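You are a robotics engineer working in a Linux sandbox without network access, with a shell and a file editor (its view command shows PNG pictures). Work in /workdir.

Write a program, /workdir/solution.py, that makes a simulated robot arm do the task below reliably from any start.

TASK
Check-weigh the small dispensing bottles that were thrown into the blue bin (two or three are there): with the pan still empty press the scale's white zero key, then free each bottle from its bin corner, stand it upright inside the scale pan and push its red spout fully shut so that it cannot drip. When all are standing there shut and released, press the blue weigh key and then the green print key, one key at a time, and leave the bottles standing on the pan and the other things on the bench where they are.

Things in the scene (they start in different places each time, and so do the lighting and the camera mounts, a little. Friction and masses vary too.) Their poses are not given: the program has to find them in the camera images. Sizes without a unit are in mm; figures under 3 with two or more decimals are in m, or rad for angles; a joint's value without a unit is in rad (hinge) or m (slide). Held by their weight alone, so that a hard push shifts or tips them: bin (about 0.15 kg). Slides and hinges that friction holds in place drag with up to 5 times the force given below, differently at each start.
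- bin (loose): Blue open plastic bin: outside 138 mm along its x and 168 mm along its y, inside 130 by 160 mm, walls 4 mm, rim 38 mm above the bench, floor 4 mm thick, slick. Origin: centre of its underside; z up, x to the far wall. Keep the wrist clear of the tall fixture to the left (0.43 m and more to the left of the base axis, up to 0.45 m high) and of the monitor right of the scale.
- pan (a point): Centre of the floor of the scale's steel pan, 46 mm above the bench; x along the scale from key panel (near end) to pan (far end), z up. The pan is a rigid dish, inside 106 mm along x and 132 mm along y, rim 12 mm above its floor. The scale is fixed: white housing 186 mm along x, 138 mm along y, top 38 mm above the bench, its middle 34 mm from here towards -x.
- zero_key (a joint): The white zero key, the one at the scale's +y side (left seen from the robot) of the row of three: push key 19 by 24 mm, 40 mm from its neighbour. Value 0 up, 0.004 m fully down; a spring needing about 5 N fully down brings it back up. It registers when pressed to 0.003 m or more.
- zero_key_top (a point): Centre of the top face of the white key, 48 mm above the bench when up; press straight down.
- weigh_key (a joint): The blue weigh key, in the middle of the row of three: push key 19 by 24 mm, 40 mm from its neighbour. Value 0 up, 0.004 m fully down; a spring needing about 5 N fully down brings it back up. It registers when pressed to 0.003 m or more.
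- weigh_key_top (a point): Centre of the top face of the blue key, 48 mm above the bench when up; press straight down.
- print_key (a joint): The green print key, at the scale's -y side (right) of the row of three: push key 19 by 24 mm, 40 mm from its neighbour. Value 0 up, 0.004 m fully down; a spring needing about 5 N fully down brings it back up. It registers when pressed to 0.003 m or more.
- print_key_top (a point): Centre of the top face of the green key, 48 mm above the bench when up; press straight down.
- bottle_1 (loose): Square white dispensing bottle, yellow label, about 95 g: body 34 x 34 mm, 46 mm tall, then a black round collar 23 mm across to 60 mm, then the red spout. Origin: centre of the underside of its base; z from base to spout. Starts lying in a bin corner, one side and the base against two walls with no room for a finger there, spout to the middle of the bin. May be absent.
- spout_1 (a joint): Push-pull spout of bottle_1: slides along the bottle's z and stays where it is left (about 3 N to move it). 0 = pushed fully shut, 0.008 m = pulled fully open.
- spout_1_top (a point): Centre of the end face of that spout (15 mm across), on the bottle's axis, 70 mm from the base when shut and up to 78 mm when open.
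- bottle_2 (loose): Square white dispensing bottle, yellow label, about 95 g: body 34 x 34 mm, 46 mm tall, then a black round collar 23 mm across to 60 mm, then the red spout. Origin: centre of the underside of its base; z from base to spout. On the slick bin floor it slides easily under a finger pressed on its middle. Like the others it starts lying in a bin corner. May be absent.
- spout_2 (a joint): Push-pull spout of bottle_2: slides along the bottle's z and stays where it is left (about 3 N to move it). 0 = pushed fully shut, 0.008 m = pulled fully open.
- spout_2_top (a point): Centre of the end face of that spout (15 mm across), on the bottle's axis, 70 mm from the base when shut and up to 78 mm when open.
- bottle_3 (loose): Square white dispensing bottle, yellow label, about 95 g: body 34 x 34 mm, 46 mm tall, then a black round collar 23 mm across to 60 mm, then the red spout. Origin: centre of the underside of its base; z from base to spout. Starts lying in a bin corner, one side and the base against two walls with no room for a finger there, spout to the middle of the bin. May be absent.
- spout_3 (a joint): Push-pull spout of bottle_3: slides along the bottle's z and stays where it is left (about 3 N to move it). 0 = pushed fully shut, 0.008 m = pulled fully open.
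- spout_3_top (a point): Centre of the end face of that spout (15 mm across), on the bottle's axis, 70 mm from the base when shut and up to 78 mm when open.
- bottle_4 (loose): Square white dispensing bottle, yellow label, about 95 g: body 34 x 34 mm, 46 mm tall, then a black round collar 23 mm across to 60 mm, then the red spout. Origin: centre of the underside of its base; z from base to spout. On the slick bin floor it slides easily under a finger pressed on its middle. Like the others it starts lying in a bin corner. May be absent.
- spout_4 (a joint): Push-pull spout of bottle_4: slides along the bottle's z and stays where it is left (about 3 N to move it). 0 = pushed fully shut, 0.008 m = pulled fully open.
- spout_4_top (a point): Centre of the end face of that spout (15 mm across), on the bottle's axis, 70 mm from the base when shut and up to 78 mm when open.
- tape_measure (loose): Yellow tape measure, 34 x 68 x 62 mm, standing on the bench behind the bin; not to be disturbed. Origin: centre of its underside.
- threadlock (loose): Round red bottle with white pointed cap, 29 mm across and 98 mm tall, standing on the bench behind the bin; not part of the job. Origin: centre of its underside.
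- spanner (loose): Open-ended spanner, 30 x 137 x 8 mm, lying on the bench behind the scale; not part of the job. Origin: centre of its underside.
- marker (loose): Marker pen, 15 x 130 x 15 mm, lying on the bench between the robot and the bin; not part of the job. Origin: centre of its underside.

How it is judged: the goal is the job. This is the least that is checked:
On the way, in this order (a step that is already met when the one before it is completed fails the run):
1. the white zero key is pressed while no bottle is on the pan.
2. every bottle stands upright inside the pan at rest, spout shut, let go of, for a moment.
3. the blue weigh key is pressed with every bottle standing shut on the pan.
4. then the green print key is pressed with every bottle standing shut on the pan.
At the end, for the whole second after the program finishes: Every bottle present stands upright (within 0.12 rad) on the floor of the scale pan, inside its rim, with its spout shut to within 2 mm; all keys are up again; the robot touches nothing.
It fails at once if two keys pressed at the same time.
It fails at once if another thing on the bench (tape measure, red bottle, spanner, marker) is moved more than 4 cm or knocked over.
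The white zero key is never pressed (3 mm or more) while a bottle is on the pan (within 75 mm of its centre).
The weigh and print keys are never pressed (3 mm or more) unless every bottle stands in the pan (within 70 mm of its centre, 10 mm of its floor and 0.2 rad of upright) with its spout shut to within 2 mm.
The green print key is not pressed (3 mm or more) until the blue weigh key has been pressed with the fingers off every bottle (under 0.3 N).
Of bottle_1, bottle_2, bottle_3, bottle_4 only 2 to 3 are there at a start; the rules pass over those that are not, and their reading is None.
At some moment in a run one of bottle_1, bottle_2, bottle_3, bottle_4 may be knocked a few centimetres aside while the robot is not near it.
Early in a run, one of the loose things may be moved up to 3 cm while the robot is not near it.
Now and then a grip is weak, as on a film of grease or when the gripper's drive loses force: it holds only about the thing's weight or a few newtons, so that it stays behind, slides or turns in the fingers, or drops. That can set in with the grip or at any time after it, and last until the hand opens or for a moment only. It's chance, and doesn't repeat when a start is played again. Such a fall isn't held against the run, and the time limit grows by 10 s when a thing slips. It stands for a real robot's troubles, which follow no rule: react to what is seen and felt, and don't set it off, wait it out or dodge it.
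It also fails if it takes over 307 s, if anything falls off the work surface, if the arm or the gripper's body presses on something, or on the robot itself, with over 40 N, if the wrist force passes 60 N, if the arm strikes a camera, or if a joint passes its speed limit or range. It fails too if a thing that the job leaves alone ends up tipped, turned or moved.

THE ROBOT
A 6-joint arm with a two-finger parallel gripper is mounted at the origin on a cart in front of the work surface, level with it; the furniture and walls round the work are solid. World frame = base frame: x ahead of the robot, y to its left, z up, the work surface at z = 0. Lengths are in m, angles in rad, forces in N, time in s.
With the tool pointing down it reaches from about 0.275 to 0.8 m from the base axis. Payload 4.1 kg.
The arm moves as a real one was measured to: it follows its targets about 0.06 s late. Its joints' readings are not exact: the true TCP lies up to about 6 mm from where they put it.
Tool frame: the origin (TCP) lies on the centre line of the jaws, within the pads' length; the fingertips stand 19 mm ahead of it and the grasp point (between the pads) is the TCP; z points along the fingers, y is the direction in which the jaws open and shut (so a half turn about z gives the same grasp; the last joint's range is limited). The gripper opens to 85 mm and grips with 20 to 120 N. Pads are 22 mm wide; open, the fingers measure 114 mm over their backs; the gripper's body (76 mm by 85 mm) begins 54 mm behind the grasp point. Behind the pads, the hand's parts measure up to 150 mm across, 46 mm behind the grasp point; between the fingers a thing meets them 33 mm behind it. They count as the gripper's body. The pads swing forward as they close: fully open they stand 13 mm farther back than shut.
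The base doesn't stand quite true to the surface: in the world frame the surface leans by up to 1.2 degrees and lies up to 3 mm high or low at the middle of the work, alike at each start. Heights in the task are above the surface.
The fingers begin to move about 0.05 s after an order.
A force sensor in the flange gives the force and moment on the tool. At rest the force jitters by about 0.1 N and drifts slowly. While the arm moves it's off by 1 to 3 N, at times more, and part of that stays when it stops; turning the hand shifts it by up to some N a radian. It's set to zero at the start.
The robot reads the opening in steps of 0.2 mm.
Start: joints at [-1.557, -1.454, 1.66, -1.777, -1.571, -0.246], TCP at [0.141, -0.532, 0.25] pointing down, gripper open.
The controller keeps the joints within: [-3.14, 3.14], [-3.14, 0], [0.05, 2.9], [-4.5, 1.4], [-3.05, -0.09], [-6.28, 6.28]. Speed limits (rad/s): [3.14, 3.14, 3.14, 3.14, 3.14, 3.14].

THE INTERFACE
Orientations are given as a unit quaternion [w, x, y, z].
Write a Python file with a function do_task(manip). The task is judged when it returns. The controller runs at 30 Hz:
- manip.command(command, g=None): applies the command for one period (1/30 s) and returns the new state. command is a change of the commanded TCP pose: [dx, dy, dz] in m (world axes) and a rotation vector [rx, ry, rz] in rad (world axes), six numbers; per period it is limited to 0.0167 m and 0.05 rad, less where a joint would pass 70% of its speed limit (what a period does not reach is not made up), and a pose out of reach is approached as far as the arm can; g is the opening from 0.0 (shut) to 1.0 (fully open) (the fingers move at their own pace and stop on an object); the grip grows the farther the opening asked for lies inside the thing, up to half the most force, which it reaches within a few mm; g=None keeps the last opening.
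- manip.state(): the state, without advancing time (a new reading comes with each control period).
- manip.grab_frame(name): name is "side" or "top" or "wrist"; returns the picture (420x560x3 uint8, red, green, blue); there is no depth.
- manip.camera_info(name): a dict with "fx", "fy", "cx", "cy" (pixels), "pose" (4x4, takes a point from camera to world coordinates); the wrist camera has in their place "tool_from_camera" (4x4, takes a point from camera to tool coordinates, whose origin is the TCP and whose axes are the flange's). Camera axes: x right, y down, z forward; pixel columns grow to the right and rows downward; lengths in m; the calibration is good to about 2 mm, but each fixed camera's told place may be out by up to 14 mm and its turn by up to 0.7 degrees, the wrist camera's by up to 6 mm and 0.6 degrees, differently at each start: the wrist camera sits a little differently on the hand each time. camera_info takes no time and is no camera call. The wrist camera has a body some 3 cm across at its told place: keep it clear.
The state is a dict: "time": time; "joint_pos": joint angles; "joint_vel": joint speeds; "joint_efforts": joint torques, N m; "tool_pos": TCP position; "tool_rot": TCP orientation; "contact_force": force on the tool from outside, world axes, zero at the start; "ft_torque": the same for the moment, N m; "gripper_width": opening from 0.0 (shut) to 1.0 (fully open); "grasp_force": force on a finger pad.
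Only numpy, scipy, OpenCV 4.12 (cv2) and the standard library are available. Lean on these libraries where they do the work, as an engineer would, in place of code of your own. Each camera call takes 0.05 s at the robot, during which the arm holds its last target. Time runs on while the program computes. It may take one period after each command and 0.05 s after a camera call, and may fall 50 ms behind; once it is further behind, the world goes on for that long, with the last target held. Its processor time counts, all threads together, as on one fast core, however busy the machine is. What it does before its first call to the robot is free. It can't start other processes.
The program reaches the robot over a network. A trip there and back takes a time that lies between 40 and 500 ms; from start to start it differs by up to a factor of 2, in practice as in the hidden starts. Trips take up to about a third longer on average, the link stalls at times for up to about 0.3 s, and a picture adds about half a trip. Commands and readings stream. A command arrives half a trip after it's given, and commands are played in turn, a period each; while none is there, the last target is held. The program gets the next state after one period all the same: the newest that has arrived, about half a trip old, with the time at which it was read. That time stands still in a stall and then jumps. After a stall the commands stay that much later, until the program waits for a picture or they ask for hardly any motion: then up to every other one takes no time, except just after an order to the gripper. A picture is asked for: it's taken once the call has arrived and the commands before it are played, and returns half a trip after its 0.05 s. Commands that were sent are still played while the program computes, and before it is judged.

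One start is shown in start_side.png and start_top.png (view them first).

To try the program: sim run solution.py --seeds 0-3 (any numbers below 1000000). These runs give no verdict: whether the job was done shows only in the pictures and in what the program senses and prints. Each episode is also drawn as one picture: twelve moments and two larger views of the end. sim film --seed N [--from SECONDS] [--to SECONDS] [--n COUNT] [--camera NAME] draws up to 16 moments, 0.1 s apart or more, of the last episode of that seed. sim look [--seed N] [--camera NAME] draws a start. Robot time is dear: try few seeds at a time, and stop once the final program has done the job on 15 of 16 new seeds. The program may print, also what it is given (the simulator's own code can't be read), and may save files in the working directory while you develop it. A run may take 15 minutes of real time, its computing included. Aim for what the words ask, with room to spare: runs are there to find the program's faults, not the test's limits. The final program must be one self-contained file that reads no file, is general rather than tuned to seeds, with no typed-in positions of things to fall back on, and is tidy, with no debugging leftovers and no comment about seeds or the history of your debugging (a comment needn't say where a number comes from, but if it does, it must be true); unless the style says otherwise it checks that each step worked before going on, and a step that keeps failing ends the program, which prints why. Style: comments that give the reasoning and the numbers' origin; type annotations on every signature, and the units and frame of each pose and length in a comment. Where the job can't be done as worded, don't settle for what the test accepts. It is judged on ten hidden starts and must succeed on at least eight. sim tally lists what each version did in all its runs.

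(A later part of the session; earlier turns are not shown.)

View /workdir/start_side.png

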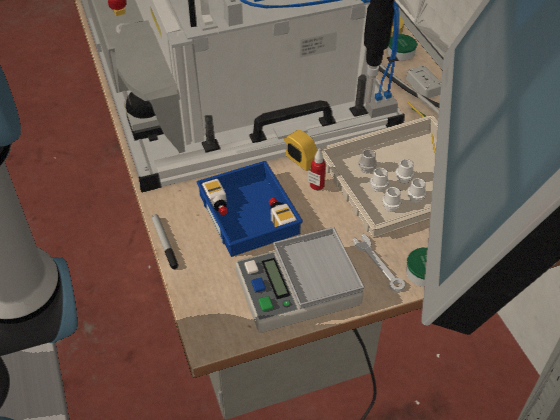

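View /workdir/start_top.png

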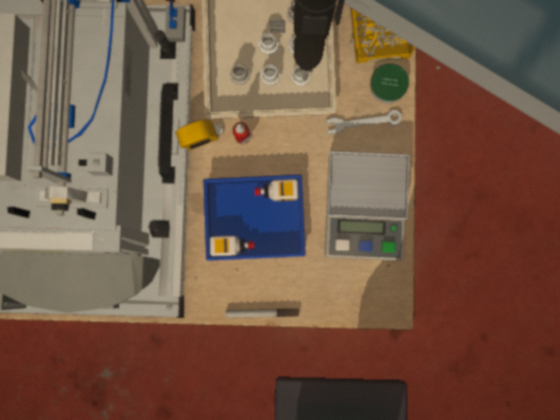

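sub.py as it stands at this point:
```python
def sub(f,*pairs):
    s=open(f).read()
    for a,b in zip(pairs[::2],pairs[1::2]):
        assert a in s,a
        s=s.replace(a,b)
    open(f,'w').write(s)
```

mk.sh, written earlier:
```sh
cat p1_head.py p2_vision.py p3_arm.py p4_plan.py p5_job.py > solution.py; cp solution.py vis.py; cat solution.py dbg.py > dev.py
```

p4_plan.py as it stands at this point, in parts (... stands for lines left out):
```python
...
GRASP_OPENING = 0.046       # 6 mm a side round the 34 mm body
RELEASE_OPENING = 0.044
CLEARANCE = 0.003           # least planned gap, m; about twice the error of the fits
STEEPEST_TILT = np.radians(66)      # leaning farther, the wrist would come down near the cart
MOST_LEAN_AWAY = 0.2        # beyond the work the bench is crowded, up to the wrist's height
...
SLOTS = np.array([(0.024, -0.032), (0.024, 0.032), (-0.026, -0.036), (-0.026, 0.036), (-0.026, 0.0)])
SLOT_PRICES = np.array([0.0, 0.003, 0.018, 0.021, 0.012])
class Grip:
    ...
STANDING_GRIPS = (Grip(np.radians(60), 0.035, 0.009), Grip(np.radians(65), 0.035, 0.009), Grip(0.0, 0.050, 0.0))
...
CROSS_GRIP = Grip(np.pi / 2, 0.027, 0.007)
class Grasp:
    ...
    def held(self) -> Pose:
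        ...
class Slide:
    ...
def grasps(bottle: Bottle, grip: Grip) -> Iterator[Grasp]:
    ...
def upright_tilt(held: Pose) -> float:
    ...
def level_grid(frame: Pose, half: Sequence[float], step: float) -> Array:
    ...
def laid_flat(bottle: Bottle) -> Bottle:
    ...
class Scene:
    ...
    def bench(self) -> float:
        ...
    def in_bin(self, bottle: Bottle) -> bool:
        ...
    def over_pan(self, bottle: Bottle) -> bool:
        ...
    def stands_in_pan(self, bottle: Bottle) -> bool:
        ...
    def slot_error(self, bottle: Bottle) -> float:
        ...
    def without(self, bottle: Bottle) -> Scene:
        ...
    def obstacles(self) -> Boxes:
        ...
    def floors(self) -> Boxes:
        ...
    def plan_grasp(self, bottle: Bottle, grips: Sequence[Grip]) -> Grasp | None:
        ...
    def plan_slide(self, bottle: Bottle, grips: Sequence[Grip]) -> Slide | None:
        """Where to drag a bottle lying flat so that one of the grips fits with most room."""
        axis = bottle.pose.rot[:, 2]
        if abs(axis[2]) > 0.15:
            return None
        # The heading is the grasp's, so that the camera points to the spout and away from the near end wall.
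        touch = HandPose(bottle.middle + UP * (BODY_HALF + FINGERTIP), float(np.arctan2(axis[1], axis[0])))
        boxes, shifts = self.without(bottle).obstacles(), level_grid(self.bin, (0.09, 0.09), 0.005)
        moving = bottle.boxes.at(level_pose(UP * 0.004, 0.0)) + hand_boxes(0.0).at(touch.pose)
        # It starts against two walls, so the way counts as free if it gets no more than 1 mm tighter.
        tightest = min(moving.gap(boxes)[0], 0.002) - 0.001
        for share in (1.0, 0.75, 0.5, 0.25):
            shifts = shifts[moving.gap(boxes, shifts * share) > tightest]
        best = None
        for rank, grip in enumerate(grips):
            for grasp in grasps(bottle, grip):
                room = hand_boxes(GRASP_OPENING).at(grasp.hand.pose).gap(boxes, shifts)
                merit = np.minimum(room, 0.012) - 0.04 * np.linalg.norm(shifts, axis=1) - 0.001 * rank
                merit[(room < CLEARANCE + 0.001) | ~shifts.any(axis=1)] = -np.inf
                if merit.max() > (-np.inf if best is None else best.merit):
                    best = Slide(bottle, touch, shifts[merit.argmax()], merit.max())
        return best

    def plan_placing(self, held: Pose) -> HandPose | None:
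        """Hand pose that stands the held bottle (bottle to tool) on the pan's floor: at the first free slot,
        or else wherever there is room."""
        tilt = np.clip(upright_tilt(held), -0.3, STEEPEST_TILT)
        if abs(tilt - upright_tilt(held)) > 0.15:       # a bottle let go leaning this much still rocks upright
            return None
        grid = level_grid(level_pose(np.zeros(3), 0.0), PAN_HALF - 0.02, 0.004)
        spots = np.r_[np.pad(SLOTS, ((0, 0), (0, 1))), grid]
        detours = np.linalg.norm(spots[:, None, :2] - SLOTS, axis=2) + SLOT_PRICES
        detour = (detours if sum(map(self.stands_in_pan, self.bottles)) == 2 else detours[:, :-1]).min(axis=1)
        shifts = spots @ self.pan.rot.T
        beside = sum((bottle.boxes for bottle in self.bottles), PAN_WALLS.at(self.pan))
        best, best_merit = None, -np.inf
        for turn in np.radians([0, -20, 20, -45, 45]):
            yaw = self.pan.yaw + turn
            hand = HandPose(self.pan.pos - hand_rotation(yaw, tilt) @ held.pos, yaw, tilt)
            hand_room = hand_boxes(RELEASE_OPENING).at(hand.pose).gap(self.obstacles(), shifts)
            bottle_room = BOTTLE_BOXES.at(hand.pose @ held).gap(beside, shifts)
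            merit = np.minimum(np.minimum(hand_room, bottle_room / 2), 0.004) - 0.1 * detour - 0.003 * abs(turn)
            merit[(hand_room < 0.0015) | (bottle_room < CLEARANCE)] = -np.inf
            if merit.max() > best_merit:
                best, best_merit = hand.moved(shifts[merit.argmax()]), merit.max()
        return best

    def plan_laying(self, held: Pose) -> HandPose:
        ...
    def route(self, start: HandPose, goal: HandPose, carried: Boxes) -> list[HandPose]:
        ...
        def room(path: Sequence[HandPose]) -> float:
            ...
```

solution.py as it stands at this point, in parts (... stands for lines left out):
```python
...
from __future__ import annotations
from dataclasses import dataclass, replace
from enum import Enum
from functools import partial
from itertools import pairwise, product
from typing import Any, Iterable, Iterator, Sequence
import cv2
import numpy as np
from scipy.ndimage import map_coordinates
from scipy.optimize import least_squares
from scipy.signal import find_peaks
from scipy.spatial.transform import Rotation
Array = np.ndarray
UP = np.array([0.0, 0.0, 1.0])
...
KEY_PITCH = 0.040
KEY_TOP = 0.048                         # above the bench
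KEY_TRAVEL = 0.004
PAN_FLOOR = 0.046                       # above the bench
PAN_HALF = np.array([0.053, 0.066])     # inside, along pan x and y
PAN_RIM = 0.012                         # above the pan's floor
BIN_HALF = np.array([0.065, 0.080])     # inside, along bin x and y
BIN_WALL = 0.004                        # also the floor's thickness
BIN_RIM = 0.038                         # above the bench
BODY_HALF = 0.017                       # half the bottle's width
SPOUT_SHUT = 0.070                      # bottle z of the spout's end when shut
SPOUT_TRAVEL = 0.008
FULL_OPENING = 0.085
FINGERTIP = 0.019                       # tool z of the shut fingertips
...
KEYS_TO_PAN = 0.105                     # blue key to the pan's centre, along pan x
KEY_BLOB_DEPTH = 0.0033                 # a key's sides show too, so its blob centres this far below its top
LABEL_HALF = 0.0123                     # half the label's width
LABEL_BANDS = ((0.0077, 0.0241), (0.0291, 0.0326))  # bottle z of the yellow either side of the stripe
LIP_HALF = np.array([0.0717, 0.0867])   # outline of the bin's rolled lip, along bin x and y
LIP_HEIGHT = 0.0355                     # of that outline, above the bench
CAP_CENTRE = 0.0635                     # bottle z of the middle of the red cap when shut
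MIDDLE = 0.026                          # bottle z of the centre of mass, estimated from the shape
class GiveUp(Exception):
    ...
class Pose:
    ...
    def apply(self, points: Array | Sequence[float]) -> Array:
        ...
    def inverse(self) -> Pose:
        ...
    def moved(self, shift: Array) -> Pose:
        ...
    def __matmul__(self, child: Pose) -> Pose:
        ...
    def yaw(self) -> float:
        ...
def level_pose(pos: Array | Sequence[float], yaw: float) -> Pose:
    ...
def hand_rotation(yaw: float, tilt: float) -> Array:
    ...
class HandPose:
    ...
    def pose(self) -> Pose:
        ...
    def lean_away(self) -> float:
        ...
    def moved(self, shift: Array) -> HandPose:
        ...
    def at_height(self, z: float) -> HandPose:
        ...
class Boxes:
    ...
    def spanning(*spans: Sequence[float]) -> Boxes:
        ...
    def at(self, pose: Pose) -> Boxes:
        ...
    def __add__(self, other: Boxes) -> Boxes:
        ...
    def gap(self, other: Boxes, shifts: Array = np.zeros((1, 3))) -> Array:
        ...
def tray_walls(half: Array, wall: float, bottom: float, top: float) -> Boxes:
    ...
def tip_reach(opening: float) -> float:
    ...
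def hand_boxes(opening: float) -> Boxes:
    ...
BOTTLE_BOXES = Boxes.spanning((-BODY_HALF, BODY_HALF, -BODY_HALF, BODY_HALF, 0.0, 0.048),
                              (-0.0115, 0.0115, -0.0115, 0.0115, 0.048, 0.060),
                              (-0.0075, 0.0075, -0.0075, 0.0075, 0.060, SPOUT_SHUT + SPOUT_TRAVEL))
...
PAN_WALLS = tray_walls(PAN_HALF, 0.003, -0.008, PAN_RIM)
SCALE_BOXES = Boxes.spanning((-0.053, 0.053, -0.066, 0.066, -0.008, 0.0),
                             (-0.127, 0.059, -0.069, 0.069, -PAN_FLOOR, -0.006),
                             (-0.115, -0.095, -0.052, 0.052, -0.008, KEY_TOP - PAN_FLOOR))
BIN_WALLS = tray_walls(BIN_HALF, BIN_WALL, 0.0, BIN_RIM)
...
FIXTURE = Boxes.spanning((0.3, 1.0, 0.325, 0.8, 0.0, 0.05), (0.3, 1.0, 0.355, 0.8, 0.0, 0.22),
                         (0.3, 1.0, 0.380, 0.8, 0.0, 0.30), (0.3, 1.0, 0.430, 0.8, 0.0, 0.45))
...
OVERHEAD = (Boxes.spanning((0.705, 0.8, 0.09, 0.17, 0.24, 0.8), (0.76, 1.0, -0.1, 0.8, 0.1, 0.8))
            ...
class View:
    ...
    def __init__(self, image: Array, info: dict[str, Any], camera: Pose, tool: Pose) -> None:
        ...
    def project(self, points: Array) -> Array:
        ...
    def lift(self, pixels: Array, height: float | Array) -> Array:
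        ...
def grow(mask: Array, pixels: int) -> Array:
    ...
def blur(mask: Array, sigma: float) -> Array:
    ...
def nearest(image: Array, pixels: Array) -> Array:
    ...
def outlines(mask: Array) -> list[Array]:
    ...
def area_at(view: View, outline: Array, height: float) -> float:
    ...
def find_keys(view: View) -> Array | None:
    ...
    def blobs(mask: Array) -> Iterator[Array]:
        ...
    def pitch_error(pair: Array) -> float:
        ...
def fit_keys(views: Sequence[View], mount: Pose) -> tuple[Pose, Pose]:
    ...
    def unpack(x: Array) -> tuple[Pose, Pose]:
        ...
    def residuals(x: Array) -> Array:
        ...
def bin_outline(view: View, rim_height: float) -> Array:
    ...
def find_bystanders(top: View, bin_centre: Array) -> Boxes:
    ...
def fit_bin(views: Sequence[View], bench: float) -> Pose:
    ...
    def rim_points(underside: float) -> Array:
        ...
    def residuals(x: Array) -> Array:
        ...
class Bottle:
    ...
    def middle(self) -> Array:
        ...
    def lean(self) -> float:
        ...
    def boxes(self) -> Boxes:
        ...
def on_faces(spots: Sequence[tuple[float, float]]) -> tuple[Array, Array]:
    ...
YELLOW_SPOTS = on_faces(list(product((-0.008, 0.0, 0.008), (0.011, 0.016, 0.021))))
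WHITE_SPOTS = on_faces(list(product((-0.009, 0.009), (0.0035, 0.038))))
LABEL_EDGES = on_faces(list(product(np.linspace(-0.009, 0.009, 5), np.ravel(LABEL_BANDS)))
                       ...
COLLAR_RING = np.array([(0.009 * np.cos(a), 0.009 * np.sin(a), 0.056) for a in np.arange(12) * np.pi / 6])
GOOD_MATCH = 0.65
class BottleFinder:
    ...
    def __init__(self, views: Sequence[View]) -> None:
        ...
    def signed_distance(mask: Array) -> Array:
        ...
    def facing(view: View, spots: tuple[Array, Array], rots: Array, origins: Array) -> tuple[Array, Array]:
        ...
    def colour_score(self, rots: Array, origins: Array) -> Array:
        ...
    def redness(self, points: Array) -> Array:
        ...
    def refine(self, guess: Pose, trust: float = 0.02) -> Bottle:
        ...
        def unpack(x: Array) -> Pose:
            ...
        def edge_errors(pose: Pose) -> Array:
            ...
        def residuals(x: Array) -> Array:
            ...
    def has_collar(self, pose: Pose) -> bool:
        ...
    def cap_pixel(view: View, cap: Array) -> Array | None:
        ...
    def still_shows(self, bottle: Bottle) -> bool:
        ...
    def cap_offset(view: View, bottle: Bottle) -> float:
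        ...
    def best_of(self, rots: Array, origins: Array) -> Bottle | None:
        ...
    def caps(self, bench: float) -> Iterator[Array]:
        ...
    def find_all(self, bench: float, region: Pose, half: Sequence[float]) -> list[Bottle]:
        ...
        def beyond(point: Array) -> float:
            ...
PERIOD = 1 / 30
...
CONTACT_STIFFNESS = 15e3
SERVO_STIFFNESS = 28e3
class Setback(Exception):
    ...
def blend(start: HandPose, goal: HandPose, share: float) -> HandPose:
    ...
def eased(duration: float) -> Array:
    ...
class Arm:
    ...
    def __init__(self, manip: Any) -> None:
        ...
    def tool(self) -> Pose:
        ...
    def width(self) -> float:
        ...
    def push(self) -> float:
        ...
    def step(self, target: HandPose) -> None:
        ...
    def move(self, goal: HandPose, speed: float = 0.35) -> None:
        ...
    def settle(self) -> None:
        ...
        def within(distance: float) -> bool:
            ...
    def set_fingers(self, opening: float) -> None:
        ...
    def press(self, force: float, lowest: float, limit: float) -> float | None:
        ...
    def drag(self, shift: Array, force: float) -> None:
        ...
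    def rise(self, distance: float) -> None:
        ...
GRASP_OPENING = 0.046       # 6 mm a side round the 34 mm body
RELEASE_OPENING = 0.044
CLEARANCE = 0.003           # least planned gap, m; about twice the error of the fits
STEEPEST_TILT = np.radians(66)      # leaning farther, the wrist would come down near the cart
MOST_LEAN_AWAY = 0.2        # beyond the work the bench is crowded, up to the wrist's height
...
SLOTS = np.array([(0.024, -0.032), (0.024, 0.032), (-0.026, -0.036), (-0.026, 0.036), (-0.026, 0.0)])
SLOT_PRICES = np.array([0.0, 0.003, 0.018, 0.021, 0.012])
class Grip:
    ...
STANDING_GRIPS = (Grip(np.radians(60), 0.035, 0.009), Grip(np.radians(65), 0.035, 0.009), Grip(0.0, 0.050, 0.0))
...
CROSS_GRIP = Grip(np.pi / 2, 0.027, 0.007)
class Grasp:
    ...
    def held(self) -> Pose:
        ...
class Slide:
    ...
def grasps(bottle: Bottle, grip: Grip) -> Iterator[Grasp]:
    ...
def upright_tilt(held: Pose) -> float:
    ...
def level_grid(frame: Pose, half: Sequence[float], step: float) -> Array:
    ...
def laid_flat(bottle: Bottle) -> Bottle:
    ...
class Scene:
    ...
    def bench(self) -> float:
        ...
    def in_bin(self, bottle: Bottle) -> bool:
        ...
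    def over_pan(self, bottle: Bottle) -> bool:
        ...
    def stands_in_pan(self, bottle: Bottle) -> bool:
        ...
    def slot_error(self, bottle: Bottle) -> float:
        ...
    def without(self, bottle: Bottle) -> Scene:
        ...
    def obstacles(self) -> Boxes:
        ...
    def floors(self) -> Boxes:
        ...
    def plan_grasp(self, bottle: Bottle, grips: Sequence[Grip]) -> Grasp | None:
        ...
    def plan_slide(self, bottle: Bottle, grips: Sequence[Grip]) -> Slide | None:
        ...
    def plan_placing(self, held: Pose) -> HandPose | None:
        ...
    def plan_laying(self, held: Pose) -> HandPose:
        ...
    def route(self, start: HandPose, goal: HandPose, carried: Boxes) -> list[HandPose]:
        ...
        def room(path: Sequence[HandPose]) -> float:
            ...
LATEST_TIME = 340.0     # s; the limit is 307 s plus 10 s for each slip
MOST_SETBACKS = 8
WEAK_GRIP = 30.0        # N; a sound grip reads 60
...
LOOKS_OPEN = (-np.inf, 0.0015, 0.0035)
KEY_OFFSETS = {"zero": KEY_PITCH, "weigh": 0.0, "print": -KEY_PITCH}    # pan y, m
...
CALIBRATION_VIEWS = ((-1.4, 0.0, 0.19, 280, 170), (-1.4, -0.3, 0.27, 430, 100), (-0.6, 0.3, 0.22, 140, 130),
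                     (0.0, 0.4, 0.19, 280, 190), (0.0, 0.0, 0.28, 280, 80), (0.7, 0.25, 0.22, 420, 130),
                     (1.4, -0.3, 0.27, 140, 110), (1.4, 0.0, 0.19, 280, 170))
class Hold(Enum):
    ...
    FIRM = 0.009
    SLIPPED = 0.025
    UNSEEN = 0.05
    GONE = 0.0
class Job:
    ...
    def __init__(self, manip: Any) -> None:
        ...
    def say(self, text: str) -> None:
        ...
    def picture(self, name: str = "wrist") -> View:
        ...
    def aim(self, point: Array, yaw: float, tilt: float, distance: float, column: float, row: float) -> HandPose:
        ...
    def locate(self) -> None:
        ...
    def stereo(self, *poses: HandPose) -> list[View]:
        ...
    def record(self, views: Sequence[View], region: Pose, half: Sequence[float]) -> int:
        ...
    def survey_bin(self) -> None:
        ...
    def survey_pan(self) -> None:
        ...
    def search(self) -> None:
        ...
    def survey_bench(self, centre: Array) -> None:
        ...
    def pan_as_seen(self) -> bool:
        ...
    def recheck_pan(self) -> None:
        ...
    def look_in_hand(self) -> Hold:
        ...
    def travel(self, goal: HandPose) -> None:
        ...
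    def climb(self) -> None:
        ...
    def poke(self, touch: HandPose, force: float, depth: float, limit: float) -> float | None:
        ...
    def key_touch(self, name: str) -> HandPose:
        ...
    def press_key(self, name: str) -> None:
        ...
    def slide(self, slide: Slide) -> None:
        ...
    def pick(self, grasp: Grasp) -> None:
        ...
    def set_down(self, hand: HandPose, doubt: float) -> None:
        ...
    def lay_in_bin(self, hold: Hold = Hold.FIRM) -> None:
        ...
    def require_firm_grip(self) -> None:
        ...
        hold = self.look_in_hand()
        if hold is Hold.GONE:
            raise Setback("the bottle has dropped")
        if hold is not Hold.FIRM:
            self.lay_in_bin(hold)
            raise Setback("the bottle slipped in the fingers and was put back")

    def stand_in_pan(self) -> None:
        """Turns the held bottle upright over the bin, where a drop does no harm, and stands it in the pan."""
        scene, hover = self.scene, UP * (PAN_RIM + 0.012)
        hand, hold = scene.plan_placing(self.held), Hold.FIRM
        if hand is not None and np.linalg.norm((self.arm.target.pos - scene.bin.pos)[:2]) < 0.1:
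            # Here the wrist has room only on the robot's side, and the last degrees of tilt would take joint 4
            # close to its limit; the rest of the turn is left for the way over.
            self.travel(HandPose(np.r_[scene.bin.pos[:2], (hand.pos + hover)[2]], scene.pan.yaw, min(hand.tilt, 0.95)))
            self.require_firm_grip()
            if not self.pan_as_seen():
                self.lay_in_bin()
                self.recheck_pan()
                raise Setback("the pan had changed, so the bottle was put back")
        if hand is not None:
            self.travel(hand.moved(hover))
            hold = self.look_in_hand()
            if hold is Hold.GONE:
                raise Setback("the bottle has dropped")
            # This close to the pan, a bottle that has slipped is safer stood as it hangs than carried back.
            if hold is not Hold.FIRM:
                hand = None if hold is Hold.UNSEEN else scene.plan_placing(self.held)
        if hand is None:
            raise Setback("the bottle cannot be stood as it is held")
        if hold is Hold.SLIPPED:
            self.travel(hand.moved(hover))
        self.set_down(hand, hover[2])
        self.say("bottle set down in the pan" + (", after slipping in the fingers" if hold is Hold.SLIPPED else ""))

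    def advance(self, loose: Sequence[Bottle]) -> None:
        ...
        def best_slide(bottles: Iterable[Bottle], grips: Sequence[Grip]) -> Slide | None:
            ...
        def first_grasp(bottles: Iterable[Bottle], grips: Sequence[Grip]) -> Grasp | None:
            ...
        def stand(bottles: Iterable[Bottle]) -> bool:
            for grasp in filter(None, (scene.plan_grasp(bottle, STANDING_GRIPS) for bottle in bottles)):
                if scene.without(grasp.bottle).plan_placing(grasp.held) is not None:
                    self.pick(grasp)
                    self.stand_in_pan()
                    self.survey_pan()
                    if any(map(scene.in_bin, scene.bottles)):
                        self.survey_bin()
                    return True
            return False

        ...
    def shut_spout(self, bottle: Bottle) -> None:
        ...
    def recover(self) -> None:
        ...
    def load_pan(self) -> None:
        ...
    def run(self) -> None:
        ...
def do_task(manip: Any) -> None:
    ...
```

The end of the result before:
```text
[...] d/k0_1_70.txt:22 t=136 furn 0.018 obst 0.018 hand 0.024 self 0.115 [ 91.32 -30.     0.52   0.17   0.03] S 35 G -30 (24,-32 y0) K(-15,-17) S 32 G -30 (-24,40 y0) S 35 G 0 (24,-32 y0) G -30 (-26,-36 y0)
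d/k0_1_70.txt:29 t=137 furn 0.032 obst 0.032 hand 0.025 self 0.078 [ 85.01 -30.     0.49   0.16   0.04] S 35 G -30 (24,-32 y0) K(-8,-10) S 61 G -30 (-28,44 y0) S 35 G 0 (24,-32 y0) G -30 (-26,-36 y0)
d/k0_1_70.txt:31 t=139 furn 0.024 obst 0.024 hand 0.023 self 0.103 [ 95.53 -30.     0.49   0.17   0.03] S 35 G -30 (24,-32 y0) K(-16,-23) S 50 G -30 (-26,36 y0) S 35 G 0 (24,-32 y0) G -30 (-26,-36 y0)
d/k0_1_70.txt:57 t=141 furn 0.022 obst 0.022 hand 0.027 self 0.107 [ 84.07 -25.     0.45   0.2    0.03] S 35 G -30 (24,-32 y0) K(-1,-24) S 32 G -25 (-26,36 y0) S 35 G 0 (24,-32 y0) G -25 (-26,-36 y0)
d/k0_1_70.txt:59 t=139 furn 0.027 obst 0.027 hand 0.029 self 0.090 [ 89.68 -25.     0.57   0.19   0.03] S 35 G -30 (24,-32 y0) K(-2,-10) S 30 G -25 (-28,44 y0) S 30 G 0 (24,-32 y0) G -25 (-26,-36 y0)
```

```bash
cd /workdir && python - <<'E'
from sub import sub
sub('p4_plan.py','[0, -20, 20, -45, 45]','[0, -20, 20, -35, 35]',
'''        if abs(axis[2]) > 0.15:
            return None
        # The heading is the grasp's, so that the camera points to the spout and away from the near end wall.
        touch = HandPose(bottle.middle + UP * (BODY_HALF + FINGERTIP), float(np.arctan2(axis[1], axis[0])))
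        boxes, shifts = self.without(bottle).obstacles(), level_grid(self.bin, (0.09, 0.09), 0.005)
''','''        boxes, shifts = self.without(bottle).obstacles(), level_grid(self.bin, (0.09, 0.09), 0.005)
        # The heading is the grasp's if there is room for the hand that way round, else a quarter turn off.
        heading = float(np.arctan2(axis[1], axis[0]))
        touches = (HandPose(bottle.middle + UP * (BODY_HALF + FINGERTIP), heading - turn * np.sign(heading))
                   for turn in (0.0, np.pi / 2))
        touch = next((touch for touch in touches if hand_boxes(0.0).at(touch.pose).gap(boxes)[0] > 0.0), None)
        if touch is None or abs(axis[2]) > 0.15:
            return None
''')
E
sh mk.sh; rm d/k*.txt; for a in "0 1 60" "3 0 40" "1 0 60" "2 0 60"; do python t4.py $a > "d/k${a// /_}.txt" 2>&1 & done; wait;  for f in d/k*.txt; do echo $f; grep -c 't=' $f; grep -E 'FAIL|NOROUTE|setback|Error' $f; awk '/ t=/{if(!n++||$4<a)a=$4; if(n==1||$8<b)b=$8; if(n==1||$10<c)c=$10}END{print a,b,c}' $f; tail -1 $f; done; cat hook.py | head -30
```

```text
d/k0_1_60.txt
60
0.012 0.023 0.046
[-1.55 -2.17  1.48 -4.46 -2.09 -1.98] [ 0.42 -0.86  2.7  -1.67 -0.89  2.03]
d/k1_0_60.txt
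60
39 t=104 furn 0.022 obst 0.022 hand 0.029 self 0.103 [ 87.44 -25.     0.52   0.2    0.03] S 30 G -25 (24,-32 y0) S 35 G -25 (24,32 y0) setback: no way to reach any remaining bottle setback: no way to reach any remaining bottle setback: no way to reach any remaining bottle setback: no way t
0.012 0.020 0.045
[-1.55 -2.17  1.48 -4.46 -2.13 -2.6 ] [ 0.44 -0.87  2.68 -1.67 -0.87  3.28]
d/k2_0_60.txt
60
27 t=67 furn 0.027 obst 0.027 hand 0.036 self 0.100 [-87.16   0.     0.54   0.29   0.06] S 30 setback: no room on the pan setback: no room on the pan setback: no room on the pan setback: no room on the pan setback: no room on the pan setback: no room on the pan setback: no room on the pan
0.014 0.013 0.044
[-1.55 -2.17  1.48 -4.45 -2.26 -1.97] [ 0.42 -0.86  2.68 -1.67 -0.86  2.02]
d/k3_0_40.txt
49
  NOROUTE HandPose(pos=array([0.49, 0.25, 0.15]), yaw=np.float64(-0.1372929196791709), tilt=np.float64(0.2)) HandPose(pos=array([ 0.64, -0.01,  0.15]), yaw=-1.4945765713192078, tilt=np.float64(0.0))
  NOROUTE HandPose(pos=array([ 0.53, -0.03,  0.13]), yaw=np.float64(0.4262197554756887), tilt=np.float64(0.68)) HandPose(pos=array([ 0.64, -0.01,  0.15]), yaw=-1.4945765713192078, tilt=np.float64(0.0))
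  NOROUTE HandPose(pos=array([ 0.53, -0.03,  0.13]), yaw=np.float64(0.4262197554756887), tilt=np.float64(0.68)) HandPose(pos=array([ 0.64, -0.01,  0.15]), yaw=-1.4945765713192078, tilt=np.float64(0.0))
  NOROUTE HandPose(pos=array([ 0.53, -0.03,  0.13]), yaw=np.float64(0.4262197554756887), tilt=np.float64(0.68)) HandPose(pos=array([ 0.64, -0.01,  0.15]), yaw=-1.4945765713192078, tilt=np.float64(0.0))
  NOROUTE HandPose(pos=array([ 0.53, -0.03,  0.13]), yaw=np.float64(0.4262197554756887), tilt=np.float64(0.68)) HandPose(pos=array([ 0.64, -0.01,  0.15]), yaw=-1.4945765713192078, tilt=np.float64(0.0))
  NOROUTE HandPose(pos=array([ 0.53, -0.03,  0.13]), yaw=np.float64(0.4262197554756887), tilt=np.float64(0.68)) HandPose(pos=array([ 0.64, -0.01,  0.15]), yaw=-1.4945765713192078, tilt=np.float64(0.0))
  NOROUTE HandPose(pos=array([ 0.53, -0.03,  0.13]), yaw=np.float64(0.4262197554756887), tilt=np.float64(0.68)) HandPose(pos=array([ 0.64, -0.01,  0.15]), yaw=-1.4945765713192078, tilt=np.float64(0.0))
  NOROUTE HandPose(pos=array([ 0.53, -0.03,  0.13]), yaw=np.float64(0.4262197554756887), tilt=np.float64(0.68)) HandPose(pos=array([ 0.64, -0.01,  0.15]), yaw=-1.4945765713192078, tilt=np.float64(0.0))
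  NOROUTE HandPose(pos=array([ 0.53, -0.03,  0.13]), yaw=np.float64(0.4262197554756887), tilt=np.float64(0.68)) HandPose(pos=array([ 0.64, -0.01,  0.15]), yaw=-1.4945765713192078, tilt=np.float64(0.0))
37 t=53 furn 0.040 obst 0.040 hand 0.036 self 0.126 [ 80.21 -17.19   0.62  -0.04   0.22] G 0 setback: no clear way for the hand G 0 setback: no clear way for the hand G 0 setback: no clear way for the hand G 0 setback: no clear way for the hand G 0 setback: no clear way for the hand G 0 s
0.018 0.023 0.056
[-1.55 -2.15  1.48 -4.41 -2.09 -3.17] [ 0.42 -0.88  2.65 -1.67 -0.95  2.88]
def hook(j):
    cmd=j.manip.command; st=dict(n=0,k=0,was=False,done=False); mode=MODES[int(abs(j.info['top']['pose'][0,3])*1e5)]; print('mode',mode)
    def command(c,g=None):
        h=j.held is not None
        if h and not st['was']: st['n']+=1
        st['was']=h; t=j.arm.target
        if h and not st['done'] and st['n']==mode[1]:
            y=j.scene.pan.inverse().apply(t.pos)[1]
            if {'gap':y<0.13,'rim':y<0.075,'turn':t.tilt>0.2,'turn2':t.tilt>0.7,'pan':y<0.05,'loose':t.pos[2]>0.06}[mode[0]]: st['done']=True; st['k']=30 if mode[0]!='loose' else mode[2]
        if st['k']>0: st['k']-=1; g=0.6 if mode[0]!='loose' else mode[3]
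        return cmd(c,g)
    j.manip.command=command
```

```bash
cd /workdir && python - <<'E'
from sub import sub
sub('p4_plan.py','[0, -20, 20, -35, 35]','[0, -20, 20, -45, 45]',
'''        heading = float(np.arctan2(axis[1], axis[0]))
        touches = (HandPose(bottle.middle + UP * (BODY_HALF + FINGERTIP), heading - turn * np.sign(heading))
                   for turn in (0.0, np.pi / 2))
''','''        touches = (HandPose(bottle.middle + UP * (BODY_HALF + FINGERTIP), float(np.arctan2(y, x)))
                   for x, y, _ in (axis, np.cross(UP, axis), np.cross(axis, UP)))
''')
E
sh mk.sh; rm d/k*.txt; for a in "0 0 60" "0 2 40" "1 0 70" "2 0 60"; do python t4.py $a > "d/k${a// /_}.txt" 2>&1 & done; wait;  for f in d/k*.txt; do echo $f; grep -c 't=' $f; grep -E 'FAIL|NOROUTE|setback|Error' $f; awk '/ t=/{if(!n++||$4<a)a=$4; if(n==1||$8<b)b=$8; if(n==1||$10<c)c=$10}END{print a,b,c}' $f; tail -1 $f; done
cat dev.py - > inj.py <<'E'

def hook(j):
    orig=Scene.plan_placing
    def pp(s,held):
        h=orig(s,held)
        if h is not None and not st['done']: return h.moved(s.pan.rot@np.array([-.032,.020,0]))
        return h
    st=dict(done=False); Scene.plan_placing=pp
    _wrap(Job,'stand_in_pan',lambda s,r:st.update(done=True))
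E
sim run dev.py --seeds 103,107 | grep -v 'side check\|drag\|refine'; sim run inj.py --seeds 104 | grep -v 'side check\|drag'
```

```text
d/k0_0_60.txt
60
0.012 0.023 0.049
[-1.55 -2.17  1.48 -4.43 -2.09 -1.93] [ 0.43 -0.87  2.7  -1.67 -0.92  2.03]
d/k0_2_40.txt
40
0.014 0.023 0.058
[-1.55 -2.12  1.48 -4.4  -2.09 -1.95] [ 0.43 -0.88  2.65 -1.66 -0.91  2.06]
d/k1_0_70.txt
70
0.011 0.020 0.045
[-1.55 -2.17  1.47 -4.46 -2.13 -2.75] [ 0.44 -0.87  2.68 -1.67 -0.87  3.28]
d/k2_0_60.txt
60
0.014 0.005 0.044
[-1.55 -2.17  1.48 -4.45 -2.41 -1.97] [ 0.42 -0.86  2.68 -1.67 -0.86  2.02]
seed 103: ran (164.25 s, 1.54 s of it while the program computed)
  peaks (forces smoothed over 0.04 s; joint_speed as a share of its limit): {'wrist_N': 23.34, 'joint_speed': 0.49}
  printed:
    r39833
       press t=17.0 F=10.0 z=64.8 above lowest 3.4
      17.6 s  zero key pressed
       [11] t=20.0 at [511.9, 224.4, 1.1] -7.8: [-46.8, 77.7, 19.8] lean 87.8 hd -90.6 s 6.1 m 0.99 | [-47.2, -78.1, 20.9] lean 88.7 hd 89.9 s 6.0 m 0.99 | [47.4, -77.7, 22.7] lean 89.5 hd 90.5 s 7.4 m 0.94
      20.0 s  3 bottles in the bin
      20.0 s  sliding a bottle by 35 mm
       press t=23.8 F=4.0 z=57.7 above lowest 3.7
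       [13] t=30.1 at [511.9, 224.5, 1.2] -7.8: [-12.3, 77.8, 20.2] lean 87.4 hd -90.2 s 5.9 m 0.99 | [-46.3, -78.0, 20.7] lean 88.6 hd 90.7 s 5.8 m 0.99 | [47.8, -77.6, 22.3] lean 88.9 hd 90.9 s 7.2 m 0.93
      30.1 s  gripping a bottle with the hand tilted -30 degrees
       press t=35.9 F=8.0 z=None above lowest None
      37.0 s  setback: no sound grip on the body
       [16] t=41.8 at [511.9, 224.5, 1.2] -7.8: [-12.6, 78.2, 20.0] lean 87.9 hd -90.8 s 6.1 m 0.99 | [-46.2, -78.1, 20.7] lean 88.8 hd 90.7 s 5.8 m 0.99 | [47.5, -77.7, 22.8] lean 89.4 hd 90.6 s 7.4 m 0.93
      41.8 s  gripping a bottle with the hand tilted -30 degrees
       press t=48.5 F=8.0 z=None above lowest None
       press t=56.5 F=4.0 z=92.3 above lowest 11.9
      57.3 s  bottle set down in the pan
       [22] t=60.4 at [546.0, 14.5, 48.4] -0.5: [20.8, -31.4, 1.8] lean 0.4 hd 169.8 s 8.1 m 0.98
       [24] t=62.7 at [511.9, 224.6, 1.2] -7.9: [-46.2, -78.1, 20.8] lean 88.5 hd 90.9 s 5.7 m 0.99 | [46.6, -77.8, 23.0] lean 89.6 hd 89.9 s 7.4 m 0.93
      62.9 s  a bottle on the pan seems to have moved
       [27] t=65.9 at [546.0, 14.5, 48.4] -0.5: [27.9, -47.7, 0.4] lean 0.8 hd -24.5 s 7.0 m 0.99
      66.1 s  sliding a bottle by 32 mm
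       press t=69.6 F=4.0 z=59.7 above lowest 3.4
       [30] t=75.2 at [512.0, 224.6, 1.2] -7.9: [-46.5, -78.2, 21.5] lean 89.4 hd 90.5 s 5.8 m 0.99 | [17.6, -67.4, 22.6] lean 89.1 hd 90.4 s 7.1 m 0.99
      75.4 s  gripping a bottle with the hand tilted -25 degrees
       press t=81.3 F=8.0 z=None above lowest None
       press t=89.3 F=4.0 z=85.2 above lowest 4.8
      90.2 s  bottle set down in the pan
       [38] t=93.5 at [546.0, 14.5, 48.4] -0.5: [27.5, -47.6, 0.7] lean 1.1 hd -33.6 s 5.3 m 0.99 | [22.9, 32.2, 1.6] lean 0.9 hd 92.5 s 9.1 m 0.98
       [40] t=96.0 at [512.0, 224.6, 1.1] -7.9: [-46.4, -78.2, 21.3] lean 89.1 hd 90.7 s 5.8 m 0.99
      96.1 s  sliding a bottle by 35 mm
       press t=99.8 F=4.0 z=58.2 above lowest 3.4
       [43] t=105.4 at [521.3, 224.4, 1.4] -3.3: [-27.5, -77.3, 21.0] lean 88.8 hd 85.6 s 5.9 m 0.99
     105.5 s  sliding a bottle by 10 mm
       press t=109.0 F=4.0 z=58.7 above lowest 3.8
       [46] t=113.5 at [521.4, 224.4, 1.4] -3.2: [-16.6, -77.1, 21.9] lean 89.0 hd 86.2 s 5.7 m 0.99
     113.6 s  gripping a bottle with the hand tilted -25 degrees
       press t=119.1 F=8.0 z=None above lowest None
       press t=127.3 F=4.0 z=84.7 above lowest 4.3
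     128.2 s  bottle set down in the pan
       [54] t=131.5 at [546.0, 14.5, 48.4] -0.5: [27.5, -47.6, 0.5] lean 1.2 hd -36.6 s 5.5 m 0.99 | [-26.7, 0.5, 1.3] lean 0.6 hd 114.2 s 5.4 m 0.97 | [22.7, 32.3, 2.0] lean 0.8 hd 89.1 s 9.1 m 0.87
       press t=136.1 F=20.0 z=139.5 above lowest 5.6
     136.5 s  spout pushed shut
       press t=139.3 F=20.0 z=138.3 above lowest 3.6
     139.7 s  spout pushed shut
       press t=143.6 F=20.0 z=138.8 above lowest 3.4
     144.1 s  spout pushed shut
       [56] t=148.3 at [546.0, 14.5, 48.4] -0.5: [27.5, -47.7, 1.2] lean 0.3 hd -10.6 s 1.7 m 0.99 | [-26.7, 0.6, 1.2] lean 0.6 hd 112.0 s -0.6 m 0.97 | [23.1, 32.4, 1.9] lean 0.8 hd 112.4 s 1.3 m 0.92
     148.3 s  a spout still looks 1.7 mm open
       press t=151.5 F=20.0 z=139.4 above lowest 4.8
     151.9 s  spout pushed shut
       [58] t=155.5 at [546.0, 14.5, 48.4] -0.5: [27.5, -47.7, 1.2] lean 0.3 hd -24.5 s 1.6 m 0.99 | [-26.5, 0.5, 1.0] lean 0.7 hd 122.5 s -0.3 m 0.97 | [23.2, 32.5, 1.7] lean 0.7 hd 115.9 s 1.6 m 0.92
     155.5 s  3 bottles stand in the pan; spouts seen open by at most 1.6 mm
       press t=158.7 F=10.0 z=65.1 above lowest 3.7
     159.3 s  weigh key pressed
       press t=161.7 F=10.0 z=65.4 above lowest 4.0
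     162.2 s  print key pressed
     162.9 s  done
seed 107: ran (138.71 s, 1.28 s of it while the program computed)
  peaks (forces smoothed over 0.04 s; joint_speed as a share of its limit): {'wrist_N': 22.4, 'joint_speed': 0.48}
  printed:
    r38874
       press t=16.3 F=10.0 z=65.2 above lowest 3.3
      16.9 s  zero key pressed
       [11] t=19.2 at [528.2, 222.3, 1.6] 4.4: [-47.7, 78.1, 19.0] lean 88.2 hd -89.5 s 6.9 m 0.99 | [-47.7, -77.6, 21.2] lean 89.9 hd 89.6 s 6.0 m 0.99 | [46.1, -77.9, 21.1] lean 88.0 hd 90.0 s 6.1 m 0.99
      19.2 s  3 bottles in the bin
      19.2 s  sliding a bottle by 30 mm
       press t=22.9 F=4.0 z=57.8 above lowest 4.4
       [13] t=28.3 at [528.2, 222.5, 1.7] 4.5: [46.5, -78.1, 23.2] lean 89.9 hd 90.3 s 6.2 m 0.99 | [-17.2, 78.3, 19.8] lean 88.6 hd -89.9 s 6.9 m 0.99 | [-47.8, -77.5, 21.1] lean 89.5 hd 89.6 s 5.9 m 0.99
      28.3 s  gripping a bottle with the hand tilted -30 degrees
       press t=35.1 F=8.0 z=None above lowest None
       press t=43.4 F=4.0 z=89.6 above lowest 8.6
      44.3 s  bottle set down in the pan
       [19] t=47.3 at [572.1, 6.9, 48.9] 4.9: [22.0, -31.6, 1.3] lean 0.9 hd 148.7 s 6.0 m 0.98
       [21] t=49.7 at [528.1, 222.4, 1.7] 4.5: [46.3, -78.2, 23.0] lean 90.1 hd 90.0 s 6.3 m 0.99 | [-47.1, -77.5, 21.6] lean 90.0 hd 90.2 s 5.9 m 0.99
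      49.9 s  sliding a bottle by 30 mm
       press t=53.4 F=4.0 z=60.1 above lowest 3.4
       [24] t=59.3 at [528.2, 222.4, 1.7] 4.4: [-47.4, -77.8, 21.3] lean 90.3 hd 90.0 s 6.0 m 0.99 | [16.7, -73.2, 22.1] lean 89.4 hd 90.3 s 6.2 m 0.99
      59.5 s  a bottle on the pan seems to have moved
       [27] t=62.3 at [572.1, 6.9, 48.9] 4.9: [35.5, -12.0, 1.1] lean 0.5 hd 110.4 s 5.9 m 0.98
      62.5 s  gripping a bottle with the hand tilted -25 degrees
       press t=67.9 F=8.0 z=None above lowest None
       press t=76.6 F=4.0 z=85.6 above lowest 4.6
      77.5 s  bottle set down in the pan
       [35] t=80.7 at [572.1, 6.9, 48.9] 4.9: [35.3, -12.0, 1.4] lean 0.5 hd 108.1 s 5.7 m 0.98 | [-26.4, -35.4, 0.4] lean 1.0 hd 156.6 s 5.6 m 0.98
       [37] t=83.1 at [528.1, 222.4, 1.7] 4.4: [-47.1, -77.7, 21.6] lean 90.3 hd 90.2 s 6.0 m 0.99
      83.3 s  sliding a bottle by 35 mm
       press t=86.8 F=4.0 z=58.8 above lowest 3.6
       [40] t=92.3 at [528.2, 222.4, 1.7] 4.4: [-12.3, -77.5, 21.5] lean 89.1 hd 89.7 s 5.8 m 0.99
      92.5 s  gripping a bottle with the hand tilted -30 degrees
       press t=99.4 F=8.0 z=None above lowest None
       press t=108.3 F=4.0 z=84.9 above lowest 4.0
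     109.1 s  bottle set down in the pan
       [48] t=112.2 at [572.1, 6.9, 48.9] 4.9: [35.4, -12.0, 1.1] lean 0.5 hd 105.2 s 5.8 m 0.98 | [-26.4, -35.5, 0.2] lean 1.0 hd 153.2 s 5.7 m 0.98 | [-27.1, 36.3, 0.3] lean 0.9 hd 136.6 s 4.6 m 0.97
       press t=118.0 F=20.0 z=139.7 above lowest 4.6
     118.4 s  spout pushed shut
       press t=121.0 F=20.0 z=139.0 above lowest 4.9
     121.5 s  spout pushed shut
       press t=124.5 F=20.0 z=138.4 above lowest 4.2
     124.9 s  spout pushed shut
       [50] t=129.8 at [572.1, 6.9, 48.9] 4.9: [35.9, -12.1, 0.7] lean 0.6 hd 121.6 s 0.4 m 0.98 | [-26.2, -35.6, 0.1] lean 1.2 hd 154.5 s -0.1 m 0.97 | [-26.8, 36.5, -0.2] lean 0.8 hd 148.4 s -1.0 m 0.97
     129.8 s  3 bottles stand in the pan; spouts seen open by at most 0.4 mm
       press t=133.1 F=10.0 z=65.7 above lowest 3.7
     133.7 s  weigh key pressed
       press t=136.0 F=10.0 z=66.1 above lowest 4.1
     136.6 s  print key pressed
     137.4 s  done
seed 103 drawn, picture: /workdir/pics/film_34_103.png
seed 107 drawn, picture: /workdir/pics/film_34_107.png
2 run
seed 104: ran (175.56 s, 1.81 s of it while the program computed)
  peaks (forces smoothed over 0.04 s; joint_speed as a share of its limit): {'wrist_N': 22.13, 'joint_speed': 0.48}
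  printed:
    r38818
       press t=17.0 F=10.0 z=65.0 above lowest 3.7
      17.6 s  zero key pressed
       [11] t=19.9 at [544.4, 231.1, 1.6] -6.1: [-47.1, 77.8, 18.7] lean 87.4 hd -90.3 s 7.3 m 0.99 | [-47.6, -77.8, 20.5] lean 88.4 hd 89.5 s 7.7 m 0.99 | [48.0, 78.9, 21.1] lean 89.9 hd -90.4 s 6.7 m 0.97
      19.9 s  3 bottles in the bin
      19.9 s  sliding a bottle by 35 mm
       press t=23.7 F=4.0 z=58.7 above lowest 3.8
       [13] t=29.3 at [544.3, 231.1, 1.8] -6.0: [-12.5, -78.0, 22.4] lean 90.1 hd 89.3 s 7.5 m 0.99 | [-46.5, 78.0, 19.3] lean 88.3 hd -90.6 s 7.2 m 0.99 | [47.7, 78.7, 21.0] lean 89.3 hd -90.3 s 6.4 m 0.98
      29.3 s  gripping a bottle with the hand tilted -25 degrees
       [14] refine d=[-0.1, 0.3, -0.0] rot=[-1.0, 0.0, 0.1] m=0.97 w=46.1 gf=0
       press t=35.3 F=8.0 z=None above lowest None
       [15] refine d=[0.2, -0.2, 0.1] rot=[-0.9, -0.1, 0.6] m=0.96 w=32.8 gf=60
       [16] refine d=[0.3, -0.1, -0.1] rot=[-1.2, -0.5, 0.9] m=0.93 w=32.8 gf=60
       [17] refine d=[0.1, -0.1, -0.0] rot=[-1.2, -0.3, 0.8] m=0.96 w=32.8 gf=60
       press t=44.1 F=4.0 z=85.1 above lowest 4.8
      45.0 s  bottle set down in the pan
       [19] t=48.4 at [564.0, 21.6, 48.3] -0.3: [-8.4, -11.6, 0.9] lean 0.5 hd 136.7 s 7.2 m 0.98
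       [21] t=50.9 at [546.8, 230.3, 1.8] -8.0: [-48.0, 77.8, 19.3] lean 88.1 hd -89.7 s 7.1 m 0.99 | [48.1, 78.7, 21.4] lean 90.0 hd -90.2 s 6.6 m 0.97
      51.1 s  sliding a bottle by 53 mm
       press t=58.1 F=4.0 z=59.7 above lowest 4.5
       [24] t=64.5 at [547.1, 230.5, 1.8] -8.0: [-47.6, 78.1, 19.0] lean 88.5 hd -90.1 s 7.3 m 0.99 | [12.7, 38.0, 20.6] lean 87.5 hd -90.4 s 5.8 m 0.99
      64.7 s  gripping a bottle with the hand tilted -30 degrees
       [26] refine d=[-0.6, -0.8, -0.3] rot=[0.4, 0.6, -0.4] m=0.97 w=46.1 gf=0
       press t=70.8 F=8.0 z=None above lowest None
       [27] refine d=[-0.5, -0.5, 0.1] rot=[0.7, 0.7, 0.1] m=0.95 w=32.8 gf=62
       [28] refine d=[-0.5, -0.4, -0.1] rot=[0.3, 0.3, 0.2] m=0.92 w=32.8 gf=62
       [30] refine d=[-0.4, -0.5, -0.2] rot=[0.8, 0.6, 0.1] m=0.95 w=32.8 gf=62
       press t=80.1 F=4.0 z=85.1 above lowest 4.8
      81.0 s  bottle set down in the pan
       [32] t=84.1 at [564.0, 21.6, 48.3] -0.3: [-8.6, -11.7, 1.0] lean 0.5 hd 116.8 s 7.0 m 0.98 | [-28.0, 40.2, 0.0] lean 0.8 hd 136.5 s 5.4 m 0.97
       [34] t=86.9 at [547.1, 230.4, 1.8] -8.0: [-48.2, 78.2, 19.2] lean 88.8 hd -89.6 s 7.4 m 0.99
      87.0 s  sliding a bottle by 35 mm
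       press t=93.5 F=4.0 z=58.2 above lowest 4.6
       [37] t=102.0 at [547.1, 230.5, 1.8] -8.0: [-12.4, 78.1, 20.1] lean 88.2 hd -90.2 s 7.1 m 0.99
     102.1 s  gripping a bottle with the hand tilted 0 degrees
       [39] refine d=[-0.4, -0.4, -0.4] rot=[-0.7, 0.1, -0.2] m=0.93 w=46.1 gf=0
       press t=110.1 F=8.0 z=None above lowest None
       [40] refine d=[0.1, -0.2, -1.8] rot=[-0.6, 0.1, 0.1] m=0.95 w=32.3 gf=62
       [41] refine d=[0.0, -0.2, -1.6] rot=[-0.7, 0.1, 0.2] m=0.95 w=32.3 gf=62
       press t=116.8 F=4.0 z=100.5 above lowest 5.2
     117.6 s  bottle set down in the pan
       [43] t=120.7 at [564.0, 21.6, 48.3] -0.3: [23.9, -32.5, 1.6] lean 0.4 hd 145.3 s 7.0 m 0.98 | [-28.1, 40.2, 0.2] lean 0.7 hd 131.6 s 5.2 m 0.97
       [45] t=123.1 at [547.1, 230.5, 1.8] -8.0: [-12.1, 78.2, 19.7] lean 88.1 hd -90.5 s 7.2 m 0.99
     123.3 s  gripping a bottle with the hand tilted -30 degrees
       [47] refine d=[-0.9, -0.4, -0.6] rot=[0.2, 0.7, -0.7] m=0.97 w=46.1 gf=0
       press t=131.4 F=8.0 z=None above lowest None
       [48] refine d=[-0.7, -0.3, -0.1] rot=[0.1, 0.5, -0.2] m=0.95 w=32.9 gf=60
       [49] refine d=[-0.4, -0.4, -0.9] rot=[0.1, 0.3, -0.0] m=0.95 w=32.9 gf=60
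       [51] refine d=[-0.4, -0.5, -0.9] rot=[0.4, 0.5, -0.2] m=0.95 w=32.9 gf=60
       press t=144.5 F=4.0 z=85.6 above lowest 5.3
     145.4 s  bottle set down in the pan
       [53] t=148.7 at [564.0, 21.6, 48.3] -0.3: [-26.6, -35.8, 0.6] lean 0.7 hd 161.7 s 7.1 m 0.98 | [-28.0, 40.1, 0.2] lean 0.8 hd 137.0 s 5.4 m 0.97 | [24.7, -32.4, 1.8] lean 0.9 hd 175.0 s 6.9 m 0.74
       press t=153.6 F=20.0 z=138.7 above lowest 4.8
     154.1 s  spout pushed shut
       press t=157.0 F=20.0 z=138.1 above lowest 4.7
     157.4 s  spout pushed shut
       press t=161.3 F=20.0 z=139.4 above lowest 4.4
     161.8 s  spout pushed shut
       [55] t=166.0 at [564.0, 21.6, 48.3] -0.3: [-26.6, -35.7, 0.7] lean 0.7 hd 169.4 s 0.2 m 0.98 | [-27.9, 40.2, -0.0] lean 0.8 hd 143.2 s -0.3 m 0.97 | [24.8, -32.4, 1.7] lean 1.3 hd 176.2 s 0.3 m 0.84
     166.0 s  3 bottles stand in the pan; spouts seen open by at most 0.3 mm
       press t=169.5 F=10.0 z=65.3 above lowest 4.0
     170.1 s  weigh key pressed
       press t=172.8 F=10.0 z=65.7 above lowest 4.4
     173.4 s  print key pressed
     174.1 s  done
seed 104 drawn, picture: /workdir/pics/film_35_104.png
1 run
```

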